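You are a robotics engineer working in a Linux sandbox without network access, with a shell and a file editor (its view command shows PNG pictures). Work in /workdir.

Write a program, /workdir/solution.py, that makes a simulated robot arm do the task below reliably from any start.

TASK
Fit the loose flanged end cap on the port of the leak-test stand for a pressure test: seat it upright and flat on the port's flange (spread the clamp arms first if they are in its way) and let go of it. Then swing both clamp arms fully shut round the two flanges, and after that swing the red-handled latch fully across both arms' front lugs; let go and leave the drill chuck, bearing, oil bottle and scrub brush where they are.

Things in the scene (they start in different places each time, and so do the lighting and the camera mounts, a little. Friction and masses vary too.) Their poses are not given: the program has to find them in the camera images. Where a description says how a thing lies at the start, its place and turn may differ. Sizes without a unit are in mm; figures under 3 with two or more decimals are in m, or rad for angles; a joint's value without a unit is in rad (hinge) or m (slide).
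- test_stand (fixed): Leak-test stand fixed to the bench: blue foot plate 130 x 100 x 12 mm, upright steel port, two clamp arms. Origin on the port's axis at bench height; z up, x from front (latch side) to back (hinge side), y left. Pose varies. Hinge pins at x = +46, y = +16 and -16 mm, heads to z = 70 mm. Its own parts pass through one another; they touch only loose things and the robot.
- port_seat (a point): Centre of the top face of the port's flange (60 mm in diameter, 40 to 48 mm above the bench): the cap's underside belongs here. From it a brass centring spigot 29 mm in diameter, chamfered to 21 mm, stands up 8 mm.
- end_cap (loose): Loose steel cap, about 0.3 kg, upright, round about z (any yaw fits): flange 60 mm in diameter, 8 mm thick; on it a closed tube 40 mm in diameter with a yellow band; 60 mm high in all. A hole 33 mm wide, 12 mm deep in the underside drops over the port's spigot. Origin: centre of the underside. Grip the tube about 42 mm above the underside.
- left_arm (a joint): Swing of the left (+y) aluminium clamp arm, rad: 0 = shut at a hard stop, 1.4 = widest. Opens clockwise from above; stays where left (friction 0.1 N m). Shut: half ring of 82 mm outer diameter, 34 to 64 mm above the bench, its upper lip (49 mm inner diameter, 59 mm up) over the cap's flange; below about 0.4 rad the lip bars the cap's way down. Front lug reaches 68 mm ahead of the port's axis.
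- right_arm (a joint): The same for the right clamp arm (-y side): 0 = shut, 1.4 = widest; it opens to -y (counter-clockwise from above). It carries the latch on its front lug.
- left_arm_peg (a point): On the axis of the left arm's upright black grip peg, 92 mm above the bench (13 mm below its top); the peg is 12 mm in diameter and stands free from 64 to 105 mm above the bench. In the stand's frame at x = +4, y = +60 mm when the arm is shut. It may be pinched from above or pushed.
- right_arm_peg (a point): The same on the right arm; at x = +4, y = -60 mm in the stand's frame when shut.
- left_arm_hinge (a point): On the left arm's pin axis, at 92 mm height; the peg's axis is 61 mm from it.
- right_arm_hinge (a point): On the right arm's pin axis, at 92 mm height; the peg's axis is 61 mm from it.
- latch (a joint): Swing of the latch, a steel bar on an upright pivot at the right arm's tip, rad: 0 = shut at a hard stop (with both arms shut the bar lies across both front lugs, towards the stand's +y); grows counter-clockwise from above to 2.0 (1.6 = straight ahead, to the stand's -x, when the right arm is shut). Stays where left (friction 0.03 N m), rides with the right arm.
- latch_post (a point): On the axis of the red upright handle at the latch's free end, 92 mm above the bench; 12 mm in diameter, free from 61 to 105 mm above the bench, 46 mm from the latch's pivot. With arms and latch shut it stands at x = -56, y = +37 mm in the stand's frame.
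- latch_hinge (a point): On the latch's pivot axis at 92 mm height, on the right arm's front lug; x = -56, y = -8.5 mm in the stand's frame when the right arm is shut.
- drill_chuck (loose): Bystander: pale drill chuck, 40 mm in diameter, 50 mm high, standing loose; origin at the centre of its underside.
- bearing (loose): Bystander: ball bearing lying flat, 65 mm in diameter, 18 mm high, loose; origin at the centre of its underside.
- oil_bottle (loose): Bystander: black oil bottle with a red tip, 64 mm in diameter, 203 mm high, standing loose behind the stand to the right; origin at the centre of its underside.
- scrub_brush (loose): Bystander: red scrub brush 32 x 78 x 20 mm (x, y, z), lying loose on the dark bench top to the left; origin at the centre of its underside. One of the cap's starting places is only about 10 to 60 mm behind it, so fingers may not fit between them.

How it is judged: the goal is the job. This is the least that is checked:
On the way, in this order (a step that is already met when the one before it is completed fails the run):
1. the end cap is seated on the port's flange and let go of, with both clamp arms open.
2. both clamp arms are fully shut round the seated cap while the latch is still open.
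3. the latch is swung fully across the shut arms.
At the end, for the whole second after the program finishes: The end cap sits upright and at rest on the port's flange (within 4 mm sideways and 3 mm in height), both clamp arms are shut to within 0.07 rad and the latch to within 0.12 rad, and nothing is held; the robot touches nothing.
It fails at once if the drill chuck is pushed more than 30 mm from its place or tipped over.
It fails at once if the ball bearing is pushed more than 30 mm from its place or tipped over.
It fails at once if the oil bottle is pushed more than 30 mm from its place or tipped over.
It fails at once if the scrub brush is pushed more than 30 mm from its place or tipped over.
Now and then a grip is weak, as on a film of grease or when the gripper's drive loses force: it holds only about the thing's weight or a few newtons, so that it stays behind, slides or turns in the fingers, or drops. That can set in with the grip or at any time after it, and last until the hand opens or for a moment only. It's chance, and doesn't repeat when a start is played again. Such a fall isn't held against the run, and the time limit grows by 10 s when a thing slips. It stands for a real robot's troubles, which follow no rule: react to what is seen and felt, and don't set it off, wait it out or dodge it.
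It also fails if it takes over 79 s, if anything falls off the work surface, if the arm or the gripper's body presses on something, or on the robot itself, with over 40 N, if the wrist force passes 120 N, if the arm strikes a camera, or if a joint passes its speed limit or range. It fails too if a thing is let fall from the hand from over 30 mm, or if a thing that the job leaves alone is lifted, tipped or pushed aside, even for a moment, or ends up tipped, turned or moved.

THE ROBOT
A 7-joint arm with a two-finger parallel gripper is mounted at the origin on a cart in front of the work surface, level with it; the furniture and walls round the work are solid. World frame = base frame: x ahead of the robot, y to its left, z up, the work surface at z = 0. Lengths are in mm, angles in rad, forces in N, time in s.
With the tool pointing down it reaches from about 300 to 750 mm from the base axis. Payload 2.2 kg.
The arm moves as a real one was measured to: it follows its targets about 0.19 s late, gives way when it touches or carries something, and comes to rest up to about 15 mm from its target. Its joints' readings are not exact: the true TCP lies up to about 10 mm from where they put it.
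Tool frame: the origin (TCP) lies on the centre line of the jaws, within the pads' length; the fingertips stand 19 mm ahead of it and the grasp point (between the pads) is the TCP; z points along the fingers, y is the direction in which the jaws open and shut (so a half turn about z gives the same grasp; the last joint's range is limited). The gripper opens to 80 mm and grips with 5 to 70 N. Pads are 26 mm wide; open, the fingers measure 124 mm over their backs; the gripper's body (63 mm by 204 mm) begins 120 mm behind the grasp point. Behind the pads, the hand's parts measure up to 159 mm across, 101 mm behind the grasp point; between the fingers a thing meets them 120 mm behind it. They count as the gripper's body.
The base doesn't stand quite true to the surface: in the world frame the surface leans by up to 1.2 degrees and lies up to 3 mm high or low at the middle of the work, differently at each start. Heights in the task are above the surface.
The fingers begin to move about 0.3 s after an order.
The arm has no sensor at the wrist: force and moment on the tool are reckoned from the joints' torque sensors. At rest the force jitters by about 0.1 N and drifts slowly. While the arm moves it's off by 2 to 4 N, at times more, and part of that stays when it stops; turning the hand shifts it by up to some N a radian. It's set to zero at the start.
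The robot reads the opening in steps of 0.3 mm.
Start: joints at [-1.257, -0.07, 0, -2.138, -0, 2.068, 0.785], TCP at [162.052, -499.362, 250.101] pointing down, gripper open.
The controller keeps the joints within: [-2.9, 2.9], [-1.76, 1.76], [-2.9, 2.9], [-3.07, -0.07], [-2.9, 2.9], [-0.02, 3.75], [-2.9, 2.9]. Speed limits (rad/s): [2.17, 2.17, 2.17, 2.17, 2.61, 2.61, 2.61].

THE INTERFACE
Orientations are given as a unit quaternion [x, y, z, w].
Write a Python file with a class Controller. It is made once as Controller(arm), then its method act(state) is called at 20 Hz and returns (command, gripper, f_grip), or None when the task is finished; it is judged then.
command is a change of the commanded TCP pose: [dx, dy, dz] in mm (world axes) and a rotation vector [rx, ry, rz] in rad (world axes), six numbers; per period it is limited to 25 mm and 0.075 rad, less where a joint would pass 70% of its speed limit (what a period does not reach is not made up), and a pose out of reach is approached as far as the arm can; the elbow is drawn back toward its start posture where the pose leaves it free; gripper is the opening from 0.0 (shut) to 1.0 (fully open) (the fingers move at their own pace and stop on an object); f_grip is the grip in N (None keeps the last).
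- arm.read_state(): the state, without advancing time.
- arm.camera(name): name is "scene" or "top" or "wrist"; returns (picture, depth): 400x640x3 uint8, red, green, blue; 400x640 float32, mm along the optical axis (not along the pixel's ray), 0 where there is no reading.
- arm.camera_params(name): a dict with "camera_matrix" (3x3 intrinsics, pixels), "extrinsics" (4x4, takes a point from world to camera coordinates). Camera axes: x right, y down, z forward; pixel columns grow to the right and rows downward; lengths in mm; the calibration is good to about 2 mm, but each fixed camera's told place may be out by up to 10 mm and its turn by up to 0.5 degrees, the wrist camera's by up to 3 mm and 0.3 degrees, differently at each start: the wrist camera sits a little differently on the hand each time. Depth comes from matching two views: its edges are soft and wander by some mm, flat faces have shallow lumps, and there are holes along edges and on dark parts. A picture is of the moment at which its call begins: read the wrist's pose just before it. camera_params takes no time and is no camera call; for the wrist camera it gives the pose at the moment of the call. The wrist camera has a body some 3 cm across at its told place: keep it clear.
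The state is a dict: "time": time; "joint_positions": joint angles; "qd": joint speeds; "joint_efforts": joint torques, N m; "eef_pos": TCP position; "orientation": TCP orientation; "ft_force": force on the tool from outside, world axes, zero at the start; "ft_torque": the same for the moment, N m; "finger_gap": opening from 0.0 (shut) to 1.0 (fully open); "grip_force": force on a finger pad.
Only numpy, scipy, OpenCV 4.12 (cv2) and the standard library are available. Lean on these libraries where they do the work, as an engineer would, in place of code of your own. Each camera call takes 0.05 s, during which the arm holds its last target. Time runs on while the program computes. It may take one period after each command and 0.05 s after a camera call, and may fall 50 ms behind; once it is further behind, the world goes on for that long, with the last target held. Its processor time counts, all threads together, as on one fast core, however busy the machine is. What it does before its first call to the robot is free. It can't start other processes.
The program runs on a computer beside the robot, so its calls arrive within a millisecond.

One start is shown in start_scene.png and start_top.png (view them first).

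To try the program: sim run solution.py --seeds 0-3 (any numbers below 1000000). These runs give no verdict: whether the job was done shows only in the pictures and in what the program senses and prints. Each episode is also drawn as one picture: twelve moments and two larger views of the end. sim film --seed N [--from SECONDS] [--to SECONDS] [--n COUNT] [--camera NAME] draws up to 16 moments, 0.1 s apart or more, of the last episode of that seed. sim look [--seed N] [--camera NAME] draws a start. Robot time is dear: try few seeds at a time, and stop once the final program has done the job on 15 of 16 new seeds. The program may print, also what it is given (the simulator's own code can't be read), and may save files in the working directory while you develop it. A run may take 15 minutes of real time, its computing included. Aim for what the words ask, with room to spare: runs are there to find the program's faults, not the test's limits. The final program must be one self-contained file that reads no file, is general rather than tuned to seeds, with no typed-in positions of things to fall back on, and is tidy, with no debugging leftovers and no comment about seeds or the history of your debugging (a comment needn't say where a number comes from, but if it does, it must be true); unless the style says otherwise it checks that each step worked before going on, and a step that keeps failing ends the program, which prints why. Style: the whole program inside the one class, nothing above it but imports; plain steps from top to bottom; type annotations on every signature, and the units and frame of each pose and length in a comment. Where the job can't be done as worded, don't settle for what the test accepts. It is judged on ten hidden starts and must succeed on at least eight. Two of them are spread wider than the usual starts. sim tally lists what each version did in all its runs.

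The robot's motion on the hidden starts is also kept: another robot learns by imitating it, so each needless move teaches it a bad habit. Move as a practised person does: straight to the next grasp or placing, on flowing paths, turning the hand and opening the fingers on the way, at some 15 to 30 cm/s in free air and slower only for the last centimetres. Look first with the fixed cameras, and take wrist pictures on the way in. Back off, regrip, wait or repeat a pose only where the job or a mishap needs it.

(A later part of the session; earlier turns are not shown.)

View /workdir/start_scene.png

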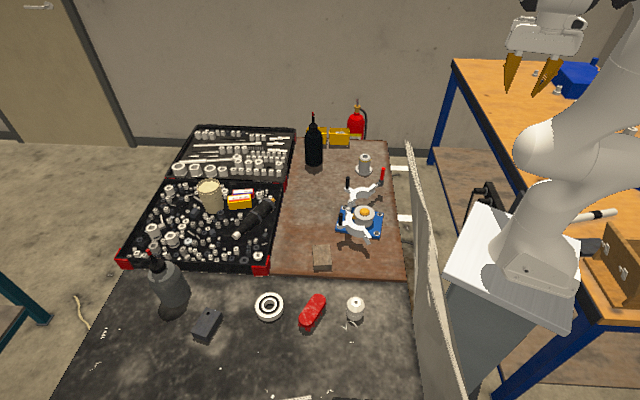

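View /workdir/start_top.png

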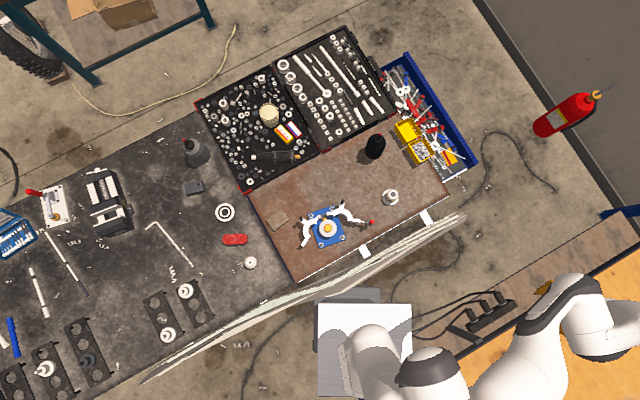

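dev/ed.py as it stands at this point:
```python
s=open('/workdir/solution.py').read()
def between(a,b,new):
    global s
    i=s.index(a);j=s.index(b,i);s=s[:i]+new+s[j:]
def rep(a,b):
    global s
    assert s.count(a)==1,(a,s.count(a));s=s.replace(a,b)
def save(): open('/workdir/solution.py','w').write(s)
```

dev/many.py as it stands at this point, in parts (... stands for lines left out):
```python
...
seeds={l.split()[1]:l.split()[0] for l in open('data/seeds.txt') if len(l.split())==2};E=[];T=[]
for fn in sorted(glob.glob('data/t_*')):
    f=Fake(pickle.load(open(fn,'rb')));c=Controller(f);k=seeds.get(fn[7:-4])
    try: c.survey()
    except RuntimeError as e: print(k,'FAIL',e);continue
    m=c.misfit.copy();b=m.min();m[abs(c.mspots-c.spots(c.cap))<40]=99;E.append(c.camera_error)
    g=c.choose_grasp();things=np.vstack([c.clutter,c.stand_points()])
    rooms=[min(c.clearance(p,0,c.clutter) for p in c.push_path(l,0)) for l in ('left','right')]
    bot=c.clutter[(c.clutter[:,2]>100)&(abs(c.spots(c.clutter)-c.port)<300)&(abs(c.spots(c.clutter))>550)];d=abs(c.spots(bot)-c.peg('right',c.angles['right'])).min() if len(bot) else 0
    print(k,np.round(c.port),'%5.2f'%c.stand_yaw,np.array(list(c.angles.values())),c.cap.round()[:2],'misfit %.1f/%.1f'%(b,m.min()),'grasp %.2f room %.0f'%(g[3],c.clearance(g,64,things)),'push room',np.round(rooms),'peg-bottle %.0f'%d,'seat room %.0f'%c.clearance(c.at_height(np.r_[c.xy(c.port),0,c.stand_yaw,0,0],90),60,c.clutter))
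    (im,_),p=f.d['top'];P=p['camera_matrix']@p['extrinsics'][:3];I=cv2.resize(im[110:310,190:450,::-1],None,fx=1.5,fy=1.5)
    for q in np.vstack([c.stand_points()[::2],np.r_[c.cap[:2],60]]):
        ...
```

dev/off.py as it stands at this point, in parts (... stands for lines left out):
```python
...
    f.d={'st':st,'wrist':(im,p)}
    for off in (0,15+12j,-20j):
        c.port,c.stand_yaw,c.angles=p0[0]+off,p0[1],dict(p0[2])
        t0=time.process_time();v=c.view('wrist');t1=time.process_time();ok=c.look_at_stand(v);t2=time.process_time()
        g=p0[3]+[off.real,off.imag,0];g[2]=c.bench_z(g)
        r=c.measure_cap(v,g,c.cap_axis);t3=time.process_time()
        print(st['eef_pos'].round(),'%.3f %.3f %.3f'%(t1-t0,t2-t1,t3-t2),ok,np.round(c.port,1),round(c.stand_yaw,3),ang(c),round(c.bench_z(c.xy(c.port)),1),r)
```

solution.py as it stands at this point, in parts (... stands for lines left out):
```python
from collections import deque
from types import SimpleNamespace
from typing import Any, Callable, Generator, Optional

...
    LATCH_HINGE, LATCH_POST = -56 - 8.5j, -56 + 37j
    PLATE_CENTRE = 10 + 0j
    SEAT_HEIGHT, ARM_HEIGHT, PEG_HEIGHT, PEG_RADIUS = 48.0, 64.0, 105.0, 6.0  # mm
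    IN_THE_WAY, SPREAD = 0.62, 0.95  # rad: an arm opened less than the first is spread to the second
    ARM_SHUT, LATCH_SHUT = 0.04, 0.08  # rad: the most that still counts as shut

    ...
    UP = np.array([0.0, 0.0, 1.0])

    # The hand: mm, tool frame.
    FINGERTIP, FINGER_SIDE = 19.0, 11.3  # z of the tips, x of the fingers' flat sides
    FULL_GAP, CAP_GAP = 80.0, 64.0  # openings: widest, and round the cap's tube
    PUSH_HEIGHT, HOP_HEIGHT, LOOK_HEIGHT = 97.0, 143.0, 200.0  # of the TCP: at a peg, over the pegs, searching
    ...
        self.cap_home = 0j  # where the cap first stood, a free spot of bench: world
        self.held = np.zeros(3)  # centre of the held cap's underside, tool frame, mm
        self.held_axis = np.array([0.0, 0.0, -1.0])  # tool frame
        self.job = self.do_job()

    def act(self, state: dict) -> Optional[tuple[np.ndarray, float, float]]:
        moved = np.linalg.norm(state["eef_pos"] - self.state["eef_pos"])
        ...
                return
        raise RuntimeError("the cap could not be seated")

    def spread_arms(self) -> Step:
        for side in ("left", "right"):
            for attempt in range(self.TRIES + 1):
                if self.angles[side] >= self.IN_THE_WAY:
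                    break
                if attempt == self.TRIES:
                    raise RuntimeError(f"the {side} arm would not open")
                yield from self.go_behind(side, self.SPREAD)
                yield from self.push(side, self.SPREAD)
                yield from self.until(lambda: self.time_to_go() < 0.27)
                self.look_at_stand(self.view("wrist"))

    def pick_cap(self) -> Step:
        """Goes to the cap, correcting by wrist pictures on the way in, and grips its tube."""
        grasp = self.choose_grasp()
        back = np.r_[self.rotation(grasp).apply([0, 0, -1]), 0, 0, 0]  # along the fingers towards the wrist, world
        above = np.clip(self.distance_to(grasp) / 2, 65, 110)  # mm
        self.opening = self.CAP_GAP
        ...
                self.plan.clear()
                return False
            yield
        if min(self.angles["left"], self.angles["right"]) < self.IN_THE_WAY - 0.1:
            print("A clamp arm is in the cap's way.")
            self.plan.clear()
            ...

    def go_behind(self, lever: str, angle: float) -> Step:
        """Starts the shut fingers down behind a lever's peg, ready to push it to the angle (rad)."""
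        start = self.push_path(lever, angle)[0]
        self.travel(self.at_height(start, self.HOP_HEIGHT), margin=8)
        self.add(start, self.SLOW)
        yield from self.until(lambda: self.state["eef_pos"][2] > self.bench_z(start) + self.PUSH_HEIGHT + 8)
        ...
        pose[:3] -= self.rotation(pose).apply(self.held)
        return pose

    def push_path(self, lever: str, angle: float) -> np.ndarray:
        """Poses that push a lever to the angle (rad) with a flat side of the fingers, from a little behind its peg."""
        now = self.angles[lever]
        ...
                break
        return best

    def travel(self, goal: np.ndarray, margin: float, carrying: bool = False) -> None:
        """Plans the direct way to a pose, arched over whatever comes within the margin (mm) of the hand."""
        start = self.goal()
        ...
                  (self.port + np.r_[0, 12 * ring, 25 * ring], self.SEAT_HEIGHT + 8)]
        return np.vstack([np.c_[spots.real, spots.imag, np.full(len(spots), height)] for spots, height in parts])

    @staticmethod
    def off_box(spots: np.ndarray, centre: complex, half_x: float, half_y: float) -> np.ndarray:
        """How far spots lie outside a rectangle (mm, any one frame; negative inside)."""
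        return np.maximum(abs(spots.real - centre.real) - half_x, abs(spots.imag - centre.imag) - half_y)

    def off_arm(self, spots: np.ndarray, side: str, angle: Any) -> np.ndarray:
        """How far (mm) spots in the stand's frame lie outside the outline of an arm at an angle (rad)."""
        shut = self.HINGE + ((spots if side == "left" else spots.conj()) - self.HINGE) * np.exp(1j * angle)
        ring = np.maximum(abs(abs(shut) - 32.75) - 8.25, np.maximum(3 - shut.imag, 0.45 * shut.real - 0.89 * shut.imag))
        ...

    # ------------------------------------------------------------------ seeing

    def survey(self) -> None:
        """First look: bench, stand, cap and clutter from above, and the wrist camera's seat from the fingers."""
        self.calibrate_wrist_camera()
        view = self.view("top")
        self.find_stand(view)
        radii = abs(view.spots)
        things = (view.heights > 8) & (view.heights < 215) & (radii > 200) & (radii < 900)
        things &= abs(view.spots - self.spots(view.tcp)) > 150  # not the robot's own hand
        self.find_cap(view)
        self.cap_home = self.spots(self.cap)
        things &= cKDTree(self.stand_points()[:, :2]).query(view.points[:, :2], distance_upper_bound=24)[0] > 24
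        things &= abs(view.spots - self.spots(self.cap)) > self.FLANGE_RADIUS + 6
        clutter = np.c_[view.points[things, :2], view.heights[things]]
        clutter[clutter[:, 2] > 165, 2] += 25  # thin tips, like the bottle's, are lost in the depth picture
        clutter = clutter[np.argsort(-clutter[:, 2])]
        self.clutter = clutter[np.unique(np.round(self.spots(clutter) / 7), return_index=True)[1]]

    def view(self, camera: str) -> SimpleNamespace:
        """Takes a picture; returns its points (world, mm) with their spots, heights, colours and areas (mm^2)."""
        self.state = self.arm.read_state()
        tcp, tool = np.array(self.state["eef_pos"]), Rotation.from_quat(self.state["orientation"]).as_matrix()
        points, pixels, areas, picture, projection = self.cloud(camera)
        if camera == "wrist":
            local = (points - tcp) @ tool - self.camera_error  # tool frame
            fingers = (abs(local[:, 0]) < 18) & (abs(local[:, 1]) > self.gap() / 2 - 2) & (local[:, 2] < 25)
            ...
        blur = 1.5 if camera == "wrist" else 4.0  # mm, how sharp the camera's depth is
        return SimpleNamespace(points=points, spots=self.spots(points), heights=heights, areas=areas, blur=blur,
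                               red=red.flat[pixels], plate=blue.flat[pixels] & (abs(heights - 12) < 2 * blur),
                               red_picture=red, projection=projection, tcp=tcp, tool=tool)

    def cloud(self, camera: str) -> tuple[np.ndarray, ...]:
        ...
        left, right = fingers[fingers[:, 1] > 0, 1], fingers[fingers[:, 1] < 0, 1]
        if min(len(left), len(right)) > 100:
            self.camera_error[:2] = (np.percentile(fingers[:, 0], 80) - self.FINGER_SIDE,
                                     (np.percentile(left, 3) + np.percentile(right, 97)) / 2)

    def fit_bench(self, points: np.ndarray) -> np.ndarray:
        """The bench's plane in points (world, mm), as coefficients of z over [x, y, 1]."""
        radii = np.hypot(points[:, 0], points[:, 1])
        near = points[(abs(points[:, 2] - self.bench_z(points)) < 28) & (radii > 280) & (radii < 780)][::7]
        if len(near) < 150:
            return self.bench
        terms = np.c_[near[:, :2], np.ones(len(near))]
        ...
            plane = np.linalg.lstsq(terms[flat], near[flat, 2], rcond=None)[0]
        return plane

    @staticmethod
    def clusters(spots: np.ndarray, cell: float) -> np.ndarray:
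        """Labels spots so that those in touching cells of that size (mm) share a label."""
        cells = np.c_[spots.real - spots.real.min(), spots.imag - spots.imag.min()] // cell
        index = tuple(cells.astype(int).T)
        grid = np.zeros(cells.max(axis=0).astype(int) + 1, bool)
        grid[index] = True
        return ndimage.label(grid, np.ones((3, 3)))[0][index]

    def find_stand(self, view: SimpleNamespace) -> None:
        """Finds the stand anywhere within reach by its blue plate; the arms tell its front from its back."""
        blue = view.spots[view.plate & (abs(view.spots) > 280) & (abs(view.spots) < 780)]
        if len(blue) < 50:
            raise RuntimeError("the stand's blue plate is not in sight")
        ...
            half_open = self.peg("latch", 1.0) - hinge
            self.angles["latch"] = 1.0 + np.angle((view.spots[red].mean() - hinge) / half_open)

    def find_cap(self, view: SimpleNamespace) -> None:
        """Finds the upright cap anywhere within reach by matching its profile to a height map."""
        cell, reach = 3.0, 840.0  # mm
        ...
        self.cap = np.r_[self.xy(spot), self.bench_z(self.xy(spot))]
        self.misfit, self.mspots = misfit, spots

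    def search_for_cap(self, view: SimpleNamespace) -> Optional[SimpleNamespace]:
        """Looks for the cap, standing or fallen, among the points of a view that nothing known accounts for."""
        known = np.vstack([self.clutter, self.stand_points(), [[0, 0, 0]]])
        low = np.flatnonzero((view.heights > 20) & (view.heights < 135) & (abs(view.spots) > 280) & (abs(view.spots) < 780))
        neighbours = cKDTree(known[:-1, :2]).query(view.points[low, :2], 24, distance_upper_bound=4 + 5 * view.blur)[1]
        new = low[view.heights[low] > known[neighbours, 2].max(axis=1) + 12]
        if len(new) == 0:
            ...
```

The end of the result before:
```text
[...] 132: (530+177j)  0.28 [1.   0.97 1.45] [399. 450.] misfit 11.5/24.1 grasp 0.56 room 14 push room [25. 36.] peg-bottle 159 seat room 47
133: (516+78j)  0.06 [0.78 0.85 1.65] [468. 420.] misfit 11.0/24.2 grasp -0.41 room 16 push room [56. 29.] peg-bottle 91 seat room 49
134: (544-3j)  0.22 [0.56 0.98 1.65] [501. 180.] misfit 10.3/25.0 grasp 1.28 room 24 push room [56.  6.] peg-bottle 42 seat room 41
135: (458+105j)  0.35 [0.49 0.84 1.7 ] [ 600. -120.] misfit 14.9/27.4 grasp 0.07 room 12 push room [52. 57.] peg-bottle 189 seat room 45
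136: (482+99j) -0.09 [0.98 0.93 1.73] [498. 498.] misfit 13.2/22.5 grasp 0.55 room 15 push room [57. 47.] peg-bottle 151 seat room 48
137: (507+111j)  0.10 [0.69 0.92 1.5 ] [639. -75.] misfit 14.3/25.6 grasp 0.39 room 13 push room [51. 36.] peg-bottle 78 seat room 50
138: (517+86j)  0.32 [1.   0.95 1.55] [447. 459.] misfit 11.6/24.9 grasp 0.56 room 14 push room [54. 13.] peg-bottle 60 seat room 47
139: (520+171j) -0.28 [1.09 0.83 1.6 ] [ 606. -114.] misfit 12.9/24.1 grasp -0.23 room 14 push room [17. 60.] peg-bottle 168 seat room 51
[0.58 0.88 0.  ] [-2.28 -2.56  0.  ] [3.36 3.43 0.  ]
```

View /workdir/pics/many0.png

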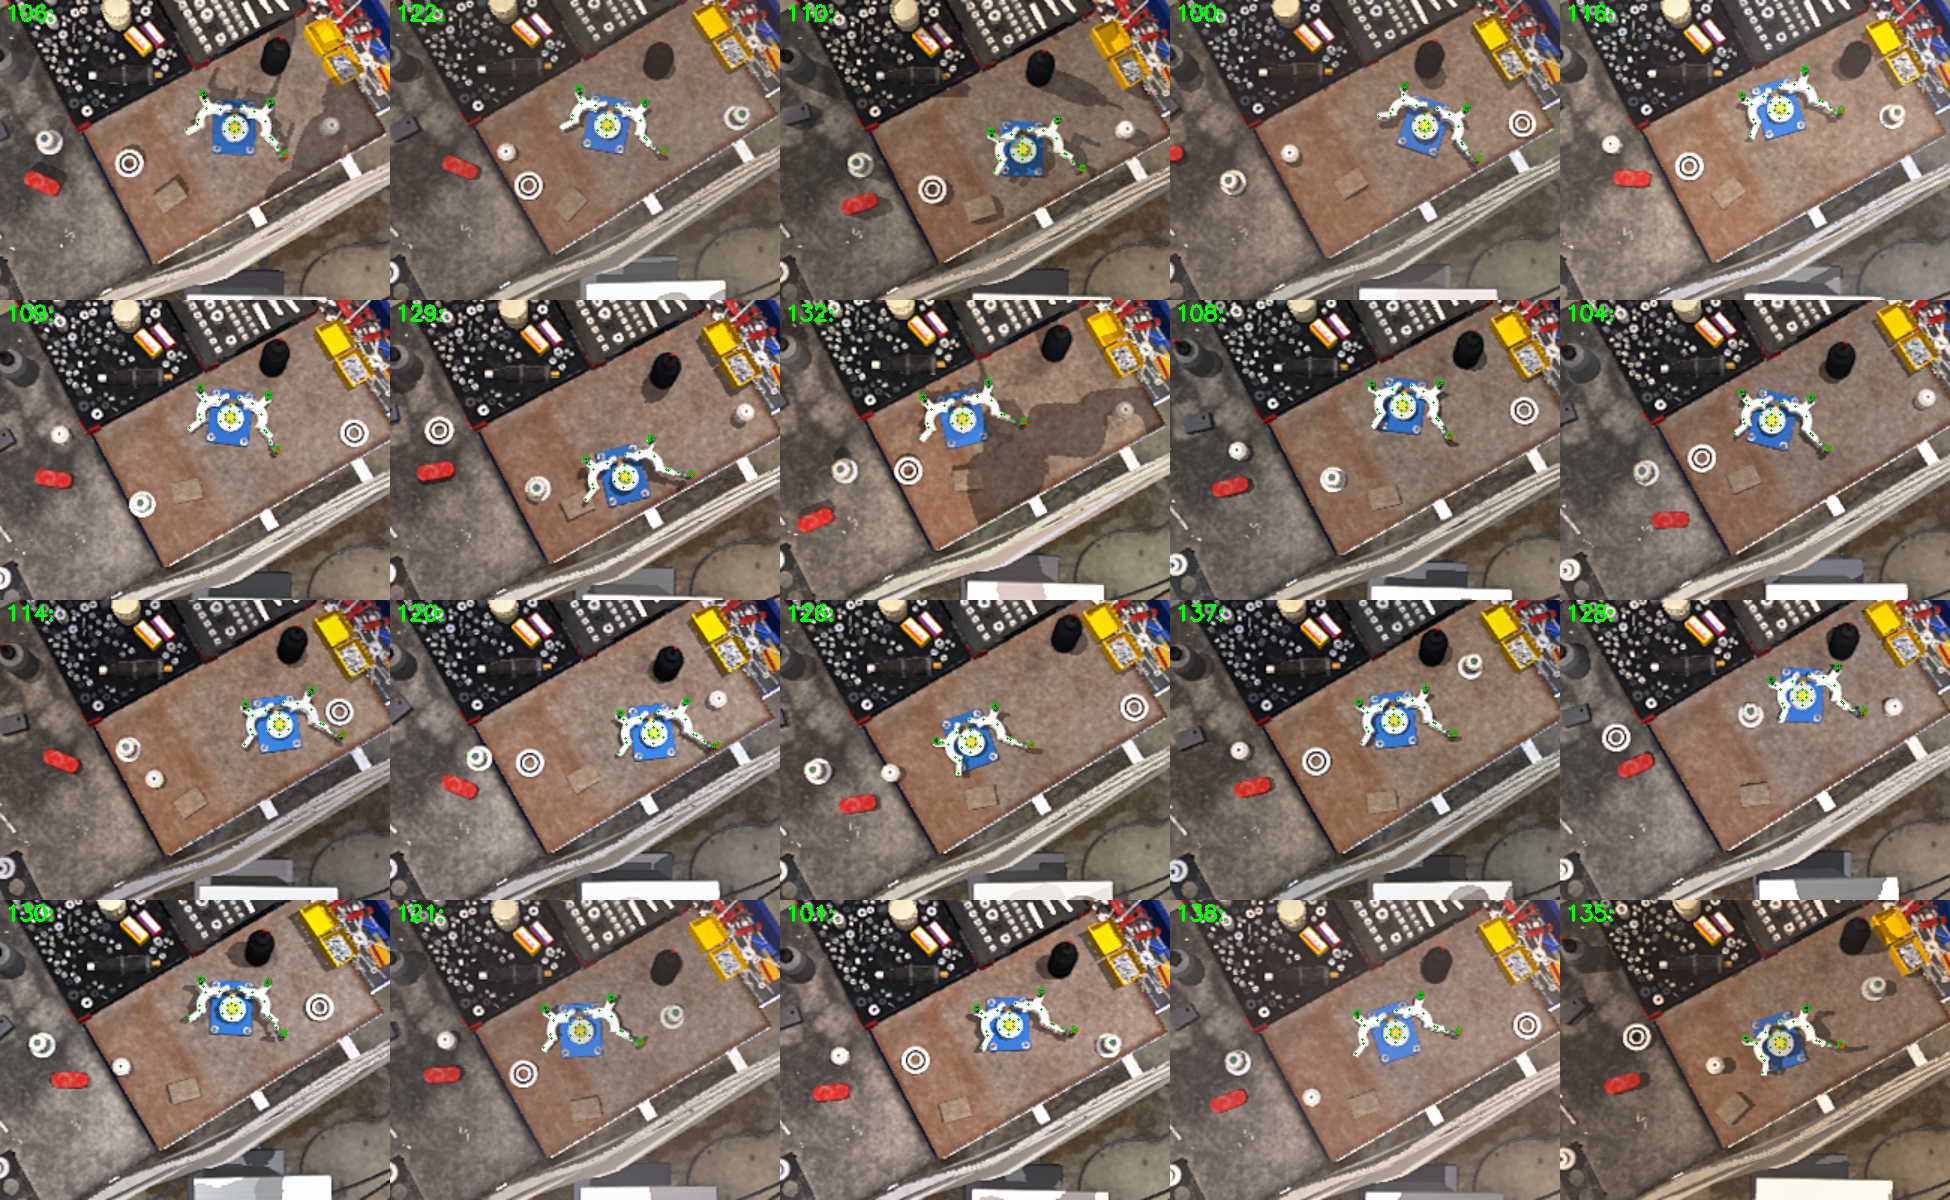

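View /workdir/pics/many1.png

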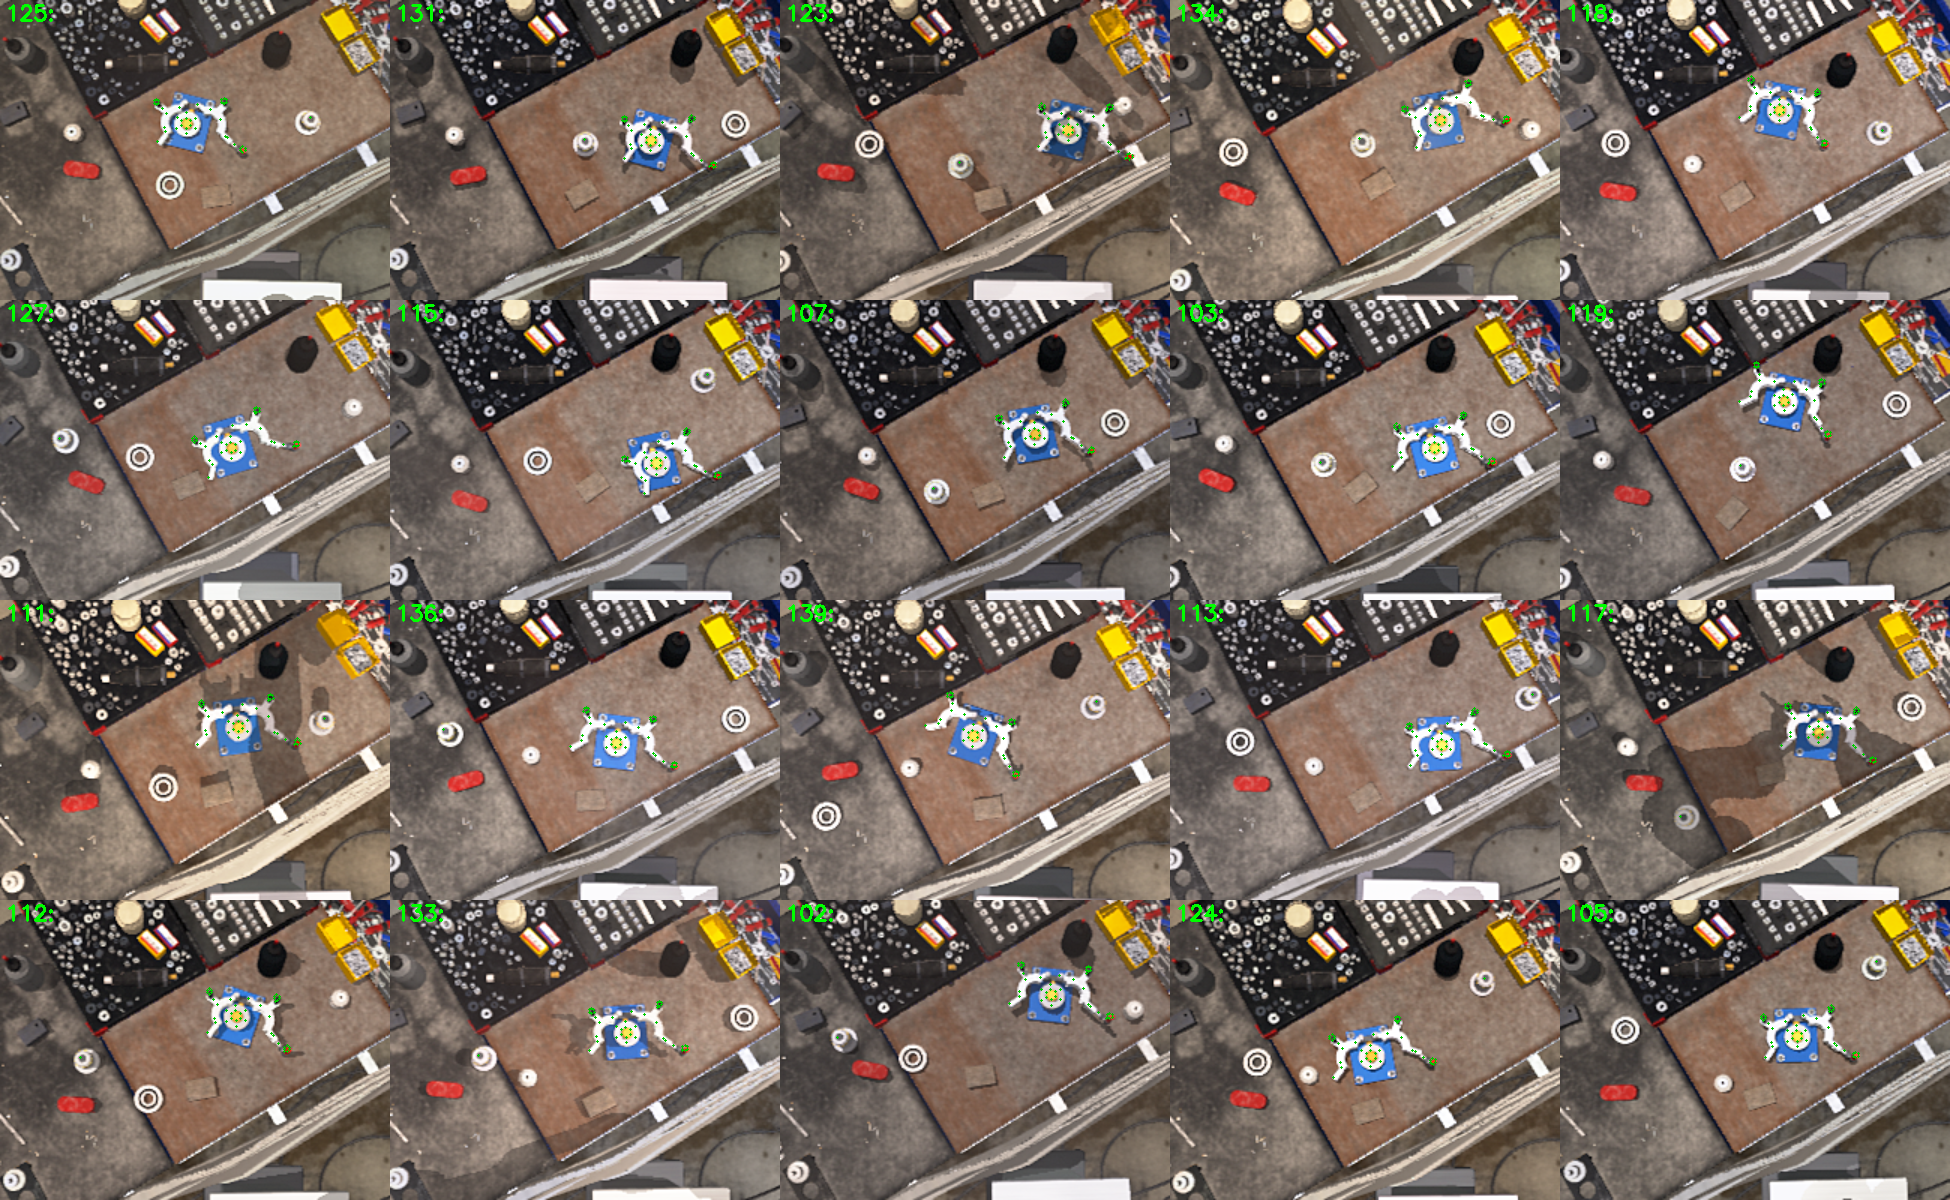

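```bash
cd /workdir; export OPENBLAS_NUM_THREADS=1; cat > dev/e4.py <<'E'
from ed import *
rep("IN_THE_WAY, SPREAD = 0.62, 0.95  # rad: an arm opened less than the first is spread to the second",
    "IN_THE_WAY, BARRING = 0.6, 0.5  # rad: an arm is spread below the first, and no cap is lowered below the second")
rep("19.0, 11.3","19.0, 11.8")
rep("np.percentile(right, 97)) / 2)","np.percentile(right, 97)) / 2 - 0.7)")
rep("""        self.job = self.do_job()
""","""        self.stance = (0.0, 0.0, 0.0)  # how the fingers meet the next peg, see push_path
        self.job = self.do_job()
""")
between("    def spread_arms(","    def pick_cap(",'''    def spread_arms(self) -> Step:
        for side in ("left", "right"):
            if self.angles[side] >= self.IN_THE_WAY:
                continue
            for _ in range(self.TRIES):
                angle = self.choose_spread(side)
                yield from self.go_behind(side, angle)
                yield from self.push(side, angle)
                yield from self.until(lambda: self.time_to_go() < 0.27)
                self.look_at_stand(self.view("wrist"))
                if self.angles[side] > self.BARRING + 0.03:
                    break
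            else:
                raise RuntimeError(f"the {side} arm would not open")

''')
rep("< self.IN_THE_WAY - 0.1:","< self.BARRING:")
rep("""        start = self.push_path(lever, angle)[0]
""","""        self.choose_stance(lever, angle)
        start = self.push_path(lever, angle)[0]
""")
between("    def push_path(","    def travel(",'''    def choose_spread(self, side: str) -> float:
        """How far (rad) to open an arm: well clear of the cap's way, but short of whatever stands beside it."""
        tube = self.spots(self.cap) + self.TUBE_RADIUS * np.exp(2j * np.pi * np.arange(16) / 16)
        things = (np.r_[tube, self.spots(self.clutter[self.clutter[:, 2] > 28])] - self.port) * np.exp(-1j * self.stand_yaw)
        things = things[abs(things) < 200]
        return next((a for a in (0.9, 0.8) if self.off_arm(things, side, a).min(initial=99) > 25), 0.72)

    def choose_stance(self, lever: str, angle: float) -> None:
        """Takes the plainest stance that leaves the hand room while it pushes a lever to the angle (rad)."""
        rooms = {}
        for rise, lean, skew in product((0.0, 9.0), (0.0, 0.25), (0.0, -0.4, 0.4, -0.8, 0.8, -1.2, 1.2)):
            self.stance = (skew, lean, rise)
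            path = self.push_path(lever, angle)
            rooms[self.stance] = min(self.clearance(pose, 0.0, self.clutter) for pose in path[[0, 4, 9, 15]])
            if rooms[self.stance] > 11:
                return
        self.stance = max(rooms, key=rooms.get)

    def push_path(self, lever: str, angle: float) -> np.ndarray:
        """Poses that push a lever to the angle (rad) with a flat side of the fingers, from a little behind its peg.

        The hand turns with the peg, but less far. The stance alters the start: a skew of the pushing face about
        the peg (rad), a lean of the hand over the peg (rad), and a rise (mm)."""
        skew, lean, rise = self.stance
        angles = np.linspace(self.angles[lever], angle, 16)
        pegs = np.array([self.peg(lever, a) for a in angles])
        tangents = np.unwrap(np.angle([self.peg(lever, a + (0.01 if angle > 0 else -0.01)) for a in angles] - pegs))
        first, last = np.clip((tangents[-1] - tangents[0]) / 2, [-0.5, -0.35], [0.5, 0.35])  # rad of turning saved
        faces = np.linspace(tangents[0] + np.clip(first + skew, -0.7, 0.7), tangents[-1] - last, 16)
        yaws = faces + np.pi * np.round((np.angle(self.port) - tangents.mean()) / np.pi)
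        fading = np.interp(np.arange(16), [4, 14], [1, 0])
        backs = self.PEG_RADIUS + self.FINGER_SIDE + 10 * lean * fading + np.r_[9, np.zeros(15)]  # mm
        spots, leans = pegs - backs * np.exp(1j * faces), 1j * np.exp(1j * faces) * lean * fading
        path = np.c_[spots.real, spots.imag, self.PUSH_HEIGHT + rise * fading, yaws, leans.real, leans.imag]
        path[:, 2] += self.bench_z(path)
        return path

''')
rep("from types import","from itertools import product\nfrom types import")
between("    def survey(","    def view(",'''    def survey(self) -> None:
        """First look: bench, stand, cap and clutter from above, and the wrist camera's seat from the fingers."""
        self.calibrate_wrist_camera()
        view = self.view("top")
        self.find_stand(view)
        from_stand = cKDTree(self.stand_points()[:, :2]).query(view.points[:, :2], distance_upper_bound=24)[0]
        things = (view.heights > 8) & (view.heights < 215) & (abs(view.spots) > 200) & (abs(view.spots) < 900)
        things &= (from_stand > 24) | (view.heights > self.PEG_HEIGHT + 5)
        things &= abs(view.spots - self.spots(view.tcp)) > 150  # not the robot's own hand
        self.find_cap(view, things)
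        self.cap_home = self.spots(self.cap)

        # The cap's own points include its smear, which lies behind it along the camera's rays.
        top = self.cap + self.CAP_HEIGHT * self.UP
        rays = view.points - view.eye
        behind_top = np.linalg.norm(np.cross(top - view.eye, rays), axis=1) / np.linalg.norm(rays, axis=1)
        things &= (behind_top > self.TUBE_RADIUS + 10) & (abs(view.spots - self.cap_home) > self.FLANGE_RADIUS + 6)
        clutter = np.c_[view.points[things, :2], view.heights[things]]
        clutter[clutter[:, 2] > 165, 2] += 25  # thin tips, like the bottle's, are lost in the depth picture
        clutter = clutter[np.argsort(-clutter[:, 2])]
        self.clutter = clutter[np.unique(np.round(self.spots(clutter) / 7), return_index=True)[1]]

''')
rep("projection=projection, tcp=tcp","projection=projection, eye=-np.linalg.solve(projection[:, :3], projection[:, 3]),\n                               tcp=tcp")
between("    def find_cap(","    def search_for_cap(",'''    def find_cap(self, view: SimpleNamespace, things: np.ndarray) -> None:
        """Finds the upright cap among the marked points of a view by its heights in rings round its axis."""
        tops = view.spots[things & (abs(view.heights - self.CAP_HEIGHT) < 6) & self.in_reach(view.spots)]
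        tops = tops[np.unique(np.round(tops / 5), return_index=True)[1]]
        tree = cKDTree(view.points[:, :2], balanced_tree=False)
        rings = ((0, 13, self.CAP_HEIGHT, 2), (25, 29, self.FLANGE_THICKNESS, 1), (35, 44, 0, 1))  # radii, height, weight
        misfits = []
        for spot in tops:
            near = tree.query_ball_point(self.xy(spot), 44)
            radii, heights = abs(view.spots[near] - spot), view.heights[near]
            errors = [abs(heights[(radii >= inner) & (radii < outer)] - height) for inner, outer, height, _ in rings]
            misfits.append(sum(ring[3] * (np.percentile(error, 60) if len(error) > 8 else 99)
                               for ring, error in zip(rings, errors)))
        if min(misfits, default=99) > 22:
            raise RuntimeError("the cap is not in sight")
        spot = tops[abs(tops - tops[np.argmin(misfits)]) < self.TUBE_RADIUS].mean()
        self.cap = self.at_height(np.r_[self.xy(spot), 0], 0.0)
        self.misfit, self.mspots = np.array(misfits), tops

''')
rep("view.plate & (abs(view.spots) > 280) & (abs(view.spots) < 780)","view.plate & self.in_reach(view.spots)")
rep("(abs(view.spots) > 280) & (abs(view.spots) < 780))\n        neigh","self.in_reach(view.spots))\n        neigh")
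rep("""        radii = np.hypot(points[:, 0], points[:, 1])
        near = points[(abs(points[:, 2] - self.bench_z(points)) < 28) & (radii > 280) & (radii < 780)][::7]
""","""        near = points[(abs(points[:, 2] - self.bench_z(points)) < 28) & self.in_reach(self.spots(points))][::7]
""")
rep("""    @staticmethod
    def rotation(""",'''    @staticmethod
    def in_reach(spots: np.ndarray) -> np.ndarray:
        """Which spots (world) the downward hand can get to."""
        return (abs(spots) > 270) & (abs(spots) < 800)

    @staticmethod
    def rotation(''')
save()
E
python3 dev/e4.py; python3 - <<'E'
t=open('dev/many.py').read()
t=t.replace("""    rooms=[min(c.clearance(p,0,c.clutter) for p in c.push_path(l,0)) for l in ('left','right')]
""","""    rooms=[];sts=[];keep=dict(c.angles);t0=time.process_time()
    for l in ('left','right','latch'):
        if l=='left' and c.angles[l]<.6: c.angles[l]=c.choose_spread(l);sts.append(c.angles[l])
        c.choose_stance(l,0);rooms.append(min(c.clearance(p,0,c.clutter) for p in c.push_path(l,0)));c.angles[l]=0
        if any(c.stance): sts.append((l,c.stance))
    c.angles=keep;t0=time.process_time()-t0
""").replace("'seat room","sts,'%.3f %.2f'%(t0,t1),'seat room").replace("try: c.survey()","t1=time.process_time()\n    try: c.survey();t1=time.process_time()-t1").replace("b,m.min())","b,m.min(initial=99))")
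open('dev/many.py','w').write(t)
E
python3 dev/many.py | sort
```

```text
100: (518-3j) -0.32 [1.06 0.99 1.58] [389. 446.] misfit 12.6/48.9 grasp 0.87 room 20 push room [15. 34. 55.] peg-bottle 122 [] 0.008 0.21 seat room 47
101: (533+78j)  0.06 [0.55 1.1  1.58] [ 495. -162.] misfit 15.6/38.0 grasp -0.13 room 14 push room [38. 22. 56.] peg-bottle 73 [0.9] 0.011 0.23 seat room 46
102: (588+13j) -0.14 [0.85 0.94 1.65] [500. 507.] misfit 15.2/54.8 grasp 0.33 room 14 push room [34. 14. 55.] peg-bottle 60 [('right', (0.4, 0.0, 0.0))] 0.010 0.23 seat room 33
103: (482+13j)  0.26 [1.02 0.82 1.3 ] [447. 276.] misfit 14.1/43.8 grasp 0.41 room 15 push room [56. 55. 22.] peg-bottle 132 [] 0.008 0.23 seat room 49
104: (510+146j) -0.24 [0.62 1.02 1.53] [396. 440.] misfit 13.1/46.6 grasp 0.90 room 18 push room [29. 33. 48.] peg-bottle 90 [] 0.009 0.23 seat room 50
105: (489+100j) -0.01 [0.61 0.88 1.6 ] [657. -92.] misfit 12.0/58.0 grasp -0.08 room 9 push room [56. 52. 44.] peg-bottle 116 [] 0.008 0.23 seat room 48
106: (526+51j) -0.01 [1.1  0.83 1.3 ] [492. 485.] misfit 15.8/41.3 grasp 0.39 room 12 push room [35. 36. 58.] peg-bottle 88 [] 0.010 0.25 seat room 50
107: (503+29j)  0.16 [0.69 0.82 1.35] [379. 262.] misfit 12.8/59.3 grasp 1.18 room 19 push room [56. 47. 49.] peg-bottle 97 [] 0.009 0.23 seat room 46
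108: (560+90j) -0.09 [0.52 0.83 1.33] [389. 252.] misfit 12.7/58.7 grasp 0.84 room 20 push room [27. 32. 51.] peg-bottle 83 [0.9] 0.010 0.23 seat room 51
109: (552+79j) -0.11 [0.78 0.84 1.23] [354. 279.] misfit 14.6/36.2 grasp 0.48 room 16 push room [32. 25. 51.] peg-bottle 67 [] 0.009 0.21 seat room 43
110: (462+51j)  0.02 [0.54 1.03 1.25] [422. 438.] misfit 12.5/35.4 grasp 0.41 room 28 push room [45. 44. 47.] peg-bottle 100 [0.9] 0.008 0.21 seat room 52
111: (523+75j)  0.12 [0.91 0.79 1.68] [ 533. -119.] misfit 13.7/53.6 grasp -0.25 room 17 push room [43. 24. 48.] peg-bottle 66 [] 0.009 0.24 seat room 47
112: (556+102j) -0.33 [0.38 0.96 1.55] [460. 459.] misfit 12.8/51.1 grasp -0.17 room 14 push room [28. 14. 48.] peg-bottle 76 [0.9] 0.011 0.25 seat room 43
113: (475-10j)  0.08 [0.66 1.09 1.43] [ 599. -220.] misfit 15.3/56.8 grasp 0.06 room 18 push room [59. 59. 15.] peg-bottle 143 [] 0.008 0.23 seat room 51
114: (506-30j)  0.13 [0.76 1.02 1.33] [452. 327.] misfit 13.3/37.0 grasp 0.78 room 18 push room [57. 38. 42.] peg-bottle 95 [] 0.009 0.22 seat room 48
115: (432+11j)  0.23 [0.33 0.82 1.6 ] [ 636. -108.] misfit 13.2/63.2 grasp 0.03 room 11 push room [55. 59. 10.] peg-bottle 165 [0.9] 0.008 0.22 seat room 48
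116: (567+100j)  0.32 [0.73 0.99 1.25] [ 564. -164.] misfit 10.9/36.0 grasp 0.02 room 33 push room [36. 12. 53.] peg-bottle 93 [('right', (0.8, 0.0, 0.0))] 0.011 0.21 seat room 46
117: (493+39j) -0.11 [0.71 0.87 1.62] [294. 349.] misfit 14.1/31.3 grasp 1.58 room 25 push room [39. 29. 48.] peg-bottle 92 [] 0.010 0.22 seat room 49
118: (560+103j) -0.20 [0.76 0.8  1.55] [ 515. -138.] misfit 19.7/37.6 grasp -0.23 room 16 push room [32. 18. 57.] peg-bottle 58 [] 0.010 0.22 seat room 49
119: (580+91j) -0.24 [0.93 0.79 1.48] [427. 197.] misfit 11.3/59.6 grasp 0.10 room 26 push room [29.  8. 58.] peg-bottle 51 [('right', (0.4, 0.0, 0.0))] 0.031 0.22 seat room 29
120: (491-21j)  0.10 [0.77 0.96 1.48] [438. 390.] misfit 12.9/61.7 grasp -0.19 room 22 push room [46. 22. 28.] peg-bottle 73 [] 0.008 0.21 seat room 48
121: (505+151j)  0.07 [0.78 1.02 1.35] [542. -69.] misfit 12.4/58.7 grasp -0.03 room 15 push room [37. 35. 48.] peg-bottle 121 [] 0.010 0.22 seat room 46
122: (496+99j) -0.20 [1.01 0.95 1.6 ] [ 514. -208.] misfit 13.4/52.5 grasp -0.89 room 18 push room [37. 28. 49.] peg-bottle 84 [] 0.008 0.23 seat room 50
123: (504-42j) -0.21 [0.47 1.05 1.55] [422. 207.] misfit 14.5/58.4 grasp -0.88 room 21 push room [40. 27. 31.] peg-bottle 161 [0.9] 0.007 0.22 seat room 53
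124: (483+169j)  0.16 [0.83 1.08 1.25] [659. -98.] misfit 17.9/57.5 grasp 0.61 room 16 push room [55. 58. 45.] peg-bottle 167 [] 0.009 0.23 seat room 50
125: (498+201j) -0.21 [0.41 1.03 1.6 ] [514. -80.] misfit 12.2/42.0 grasp 0.42 room 21 push room [20. 37. 48.] peg-bottle 145 [0.8] 0.010 0.24 seat room 50
126: (472+160j)  0.36 [0.41 0.82 1.58] [415. 517.] misfit 14.5/49.2 grasp -0.17 room 24 push room [59. 57. 45.] peg-bottle 0 [0.9] 0.008 0.21 seat room 46
127: (458+100j)  0.28 [0.56 0.97 1.7 ] [479. 491.] misfit 12.2/61.4 grasp 0.34 room 15 push room [50. 44. 35.] peg-bottle 146 [0.72] 0.009 0.23 seat room 49
128: (569+51j) -0.02 [0.41 0.95 1.65] [536. 174.] misfit 11.7/61.0 grasp 0.34 room 11 push room [30. 12. 60.] peg-bottle 42 [0.72, ('right', (1.2, 0.0, 9.0))] 0.024 0.21 seat room 49
129: (410+70j)  0.29 [0.91 1.03 1.6 ] [377. 268.] misfit 15.5/43.1 grasp 0.45 room 15 push room [54. 37. 17.] peg-bottle 138 [('latch', (0.4, 0.0, 0.0))] 0.010 0.22 seat room 50
130: (538+68j) -0.07 [0.91 0.94 1.2 ] [469. 518.] misfit 15.1/60.0 grasp 0.38 room 13 push room [38. 13. 56.] peg-bottle 64 [] 0.009 0.23 seat room 46
131: (469+23j) -0.26 [0.36 1.09 1.73] [462. 178.] misfit 14.9/39.7 grasp 0.06 room 14 push room [60. 52. 30.] peg-bottle 148 [0.9] 0.009 0.23 seat room 48
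132: (530+177j)  0.28 [1.   0.97 1.45] [401. 452.] misfit 14.3/43.3 grasp 0.36 room 19 push room [26. 36. 48.] peg-bottle 159 [] 0.009 0.22 seat room 47
133: (516+79j)  0.05 [0.77 0.86 1.65] [468. 419.] misfit 15.3/53.0 grasp 0.39 room 12 push room [58. 30. 50.] peg-bottle 91 [] 0.009 0.23 seat room 50
134: (544-3j)  0.22 [0.56 0.98 1.65] [499. 180.] misfit 12.9/53.7 grasp 1.28 room 25 push room [56. 11. 58.] peg-bottle 42 [0.9, ('right', (1.2, 0.25, 9.0))] 0.029 0.20 seat room 41
135: (458+106j)  0.34 [0.48 0.85 1.7 ] [ 601. -117.] misfit 17.0/53.2 grasp 0.08 room 14 push room [53. 57. 42.] peg-bottle 189 [0.9] 0.009 0.22 seat room 45
136: (482+99j) -0.08 [0.98 0.93 1.73] [497. 498.] misfit 14.5/61.0 grasp -0.25 room 20 push room [57. 47. 43.] peg-bottle 151 [] 0.010 0.24 seat room 48
137: (507+111j)  0.10 [0.69 0.92 1.5 ] [642. -75.] misfit 17.4/55.1 grasp 0.39 room 20 push room [51. 37. 51.] peg-bottle 78 [] 0.008 0.19 seat room 49
138: (517+86j)  0.32 [1.   0.95 1.55] [444. 459.] misfit 14.1/50.6 grasp 0.56 room 14 push room [54. 16. 54.] peg-bottle 60 [('right', (-0.4, 0.0, 0.0))] 0.011 0.23 seat room 47
139: (520+171j) -0.28 [1.09 0.82 1.6 ] [ 604. -111.] misfit 14.2/59.3 grasp -0.23 room 15 push room [16. 60. 46.] peg-bottle 168 [] 0.009 0.24 seat room 51
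[0.08 0.18 0.  ] [-2.78 -3.26  0.  ] [2.86 2.73 0.  ]
```

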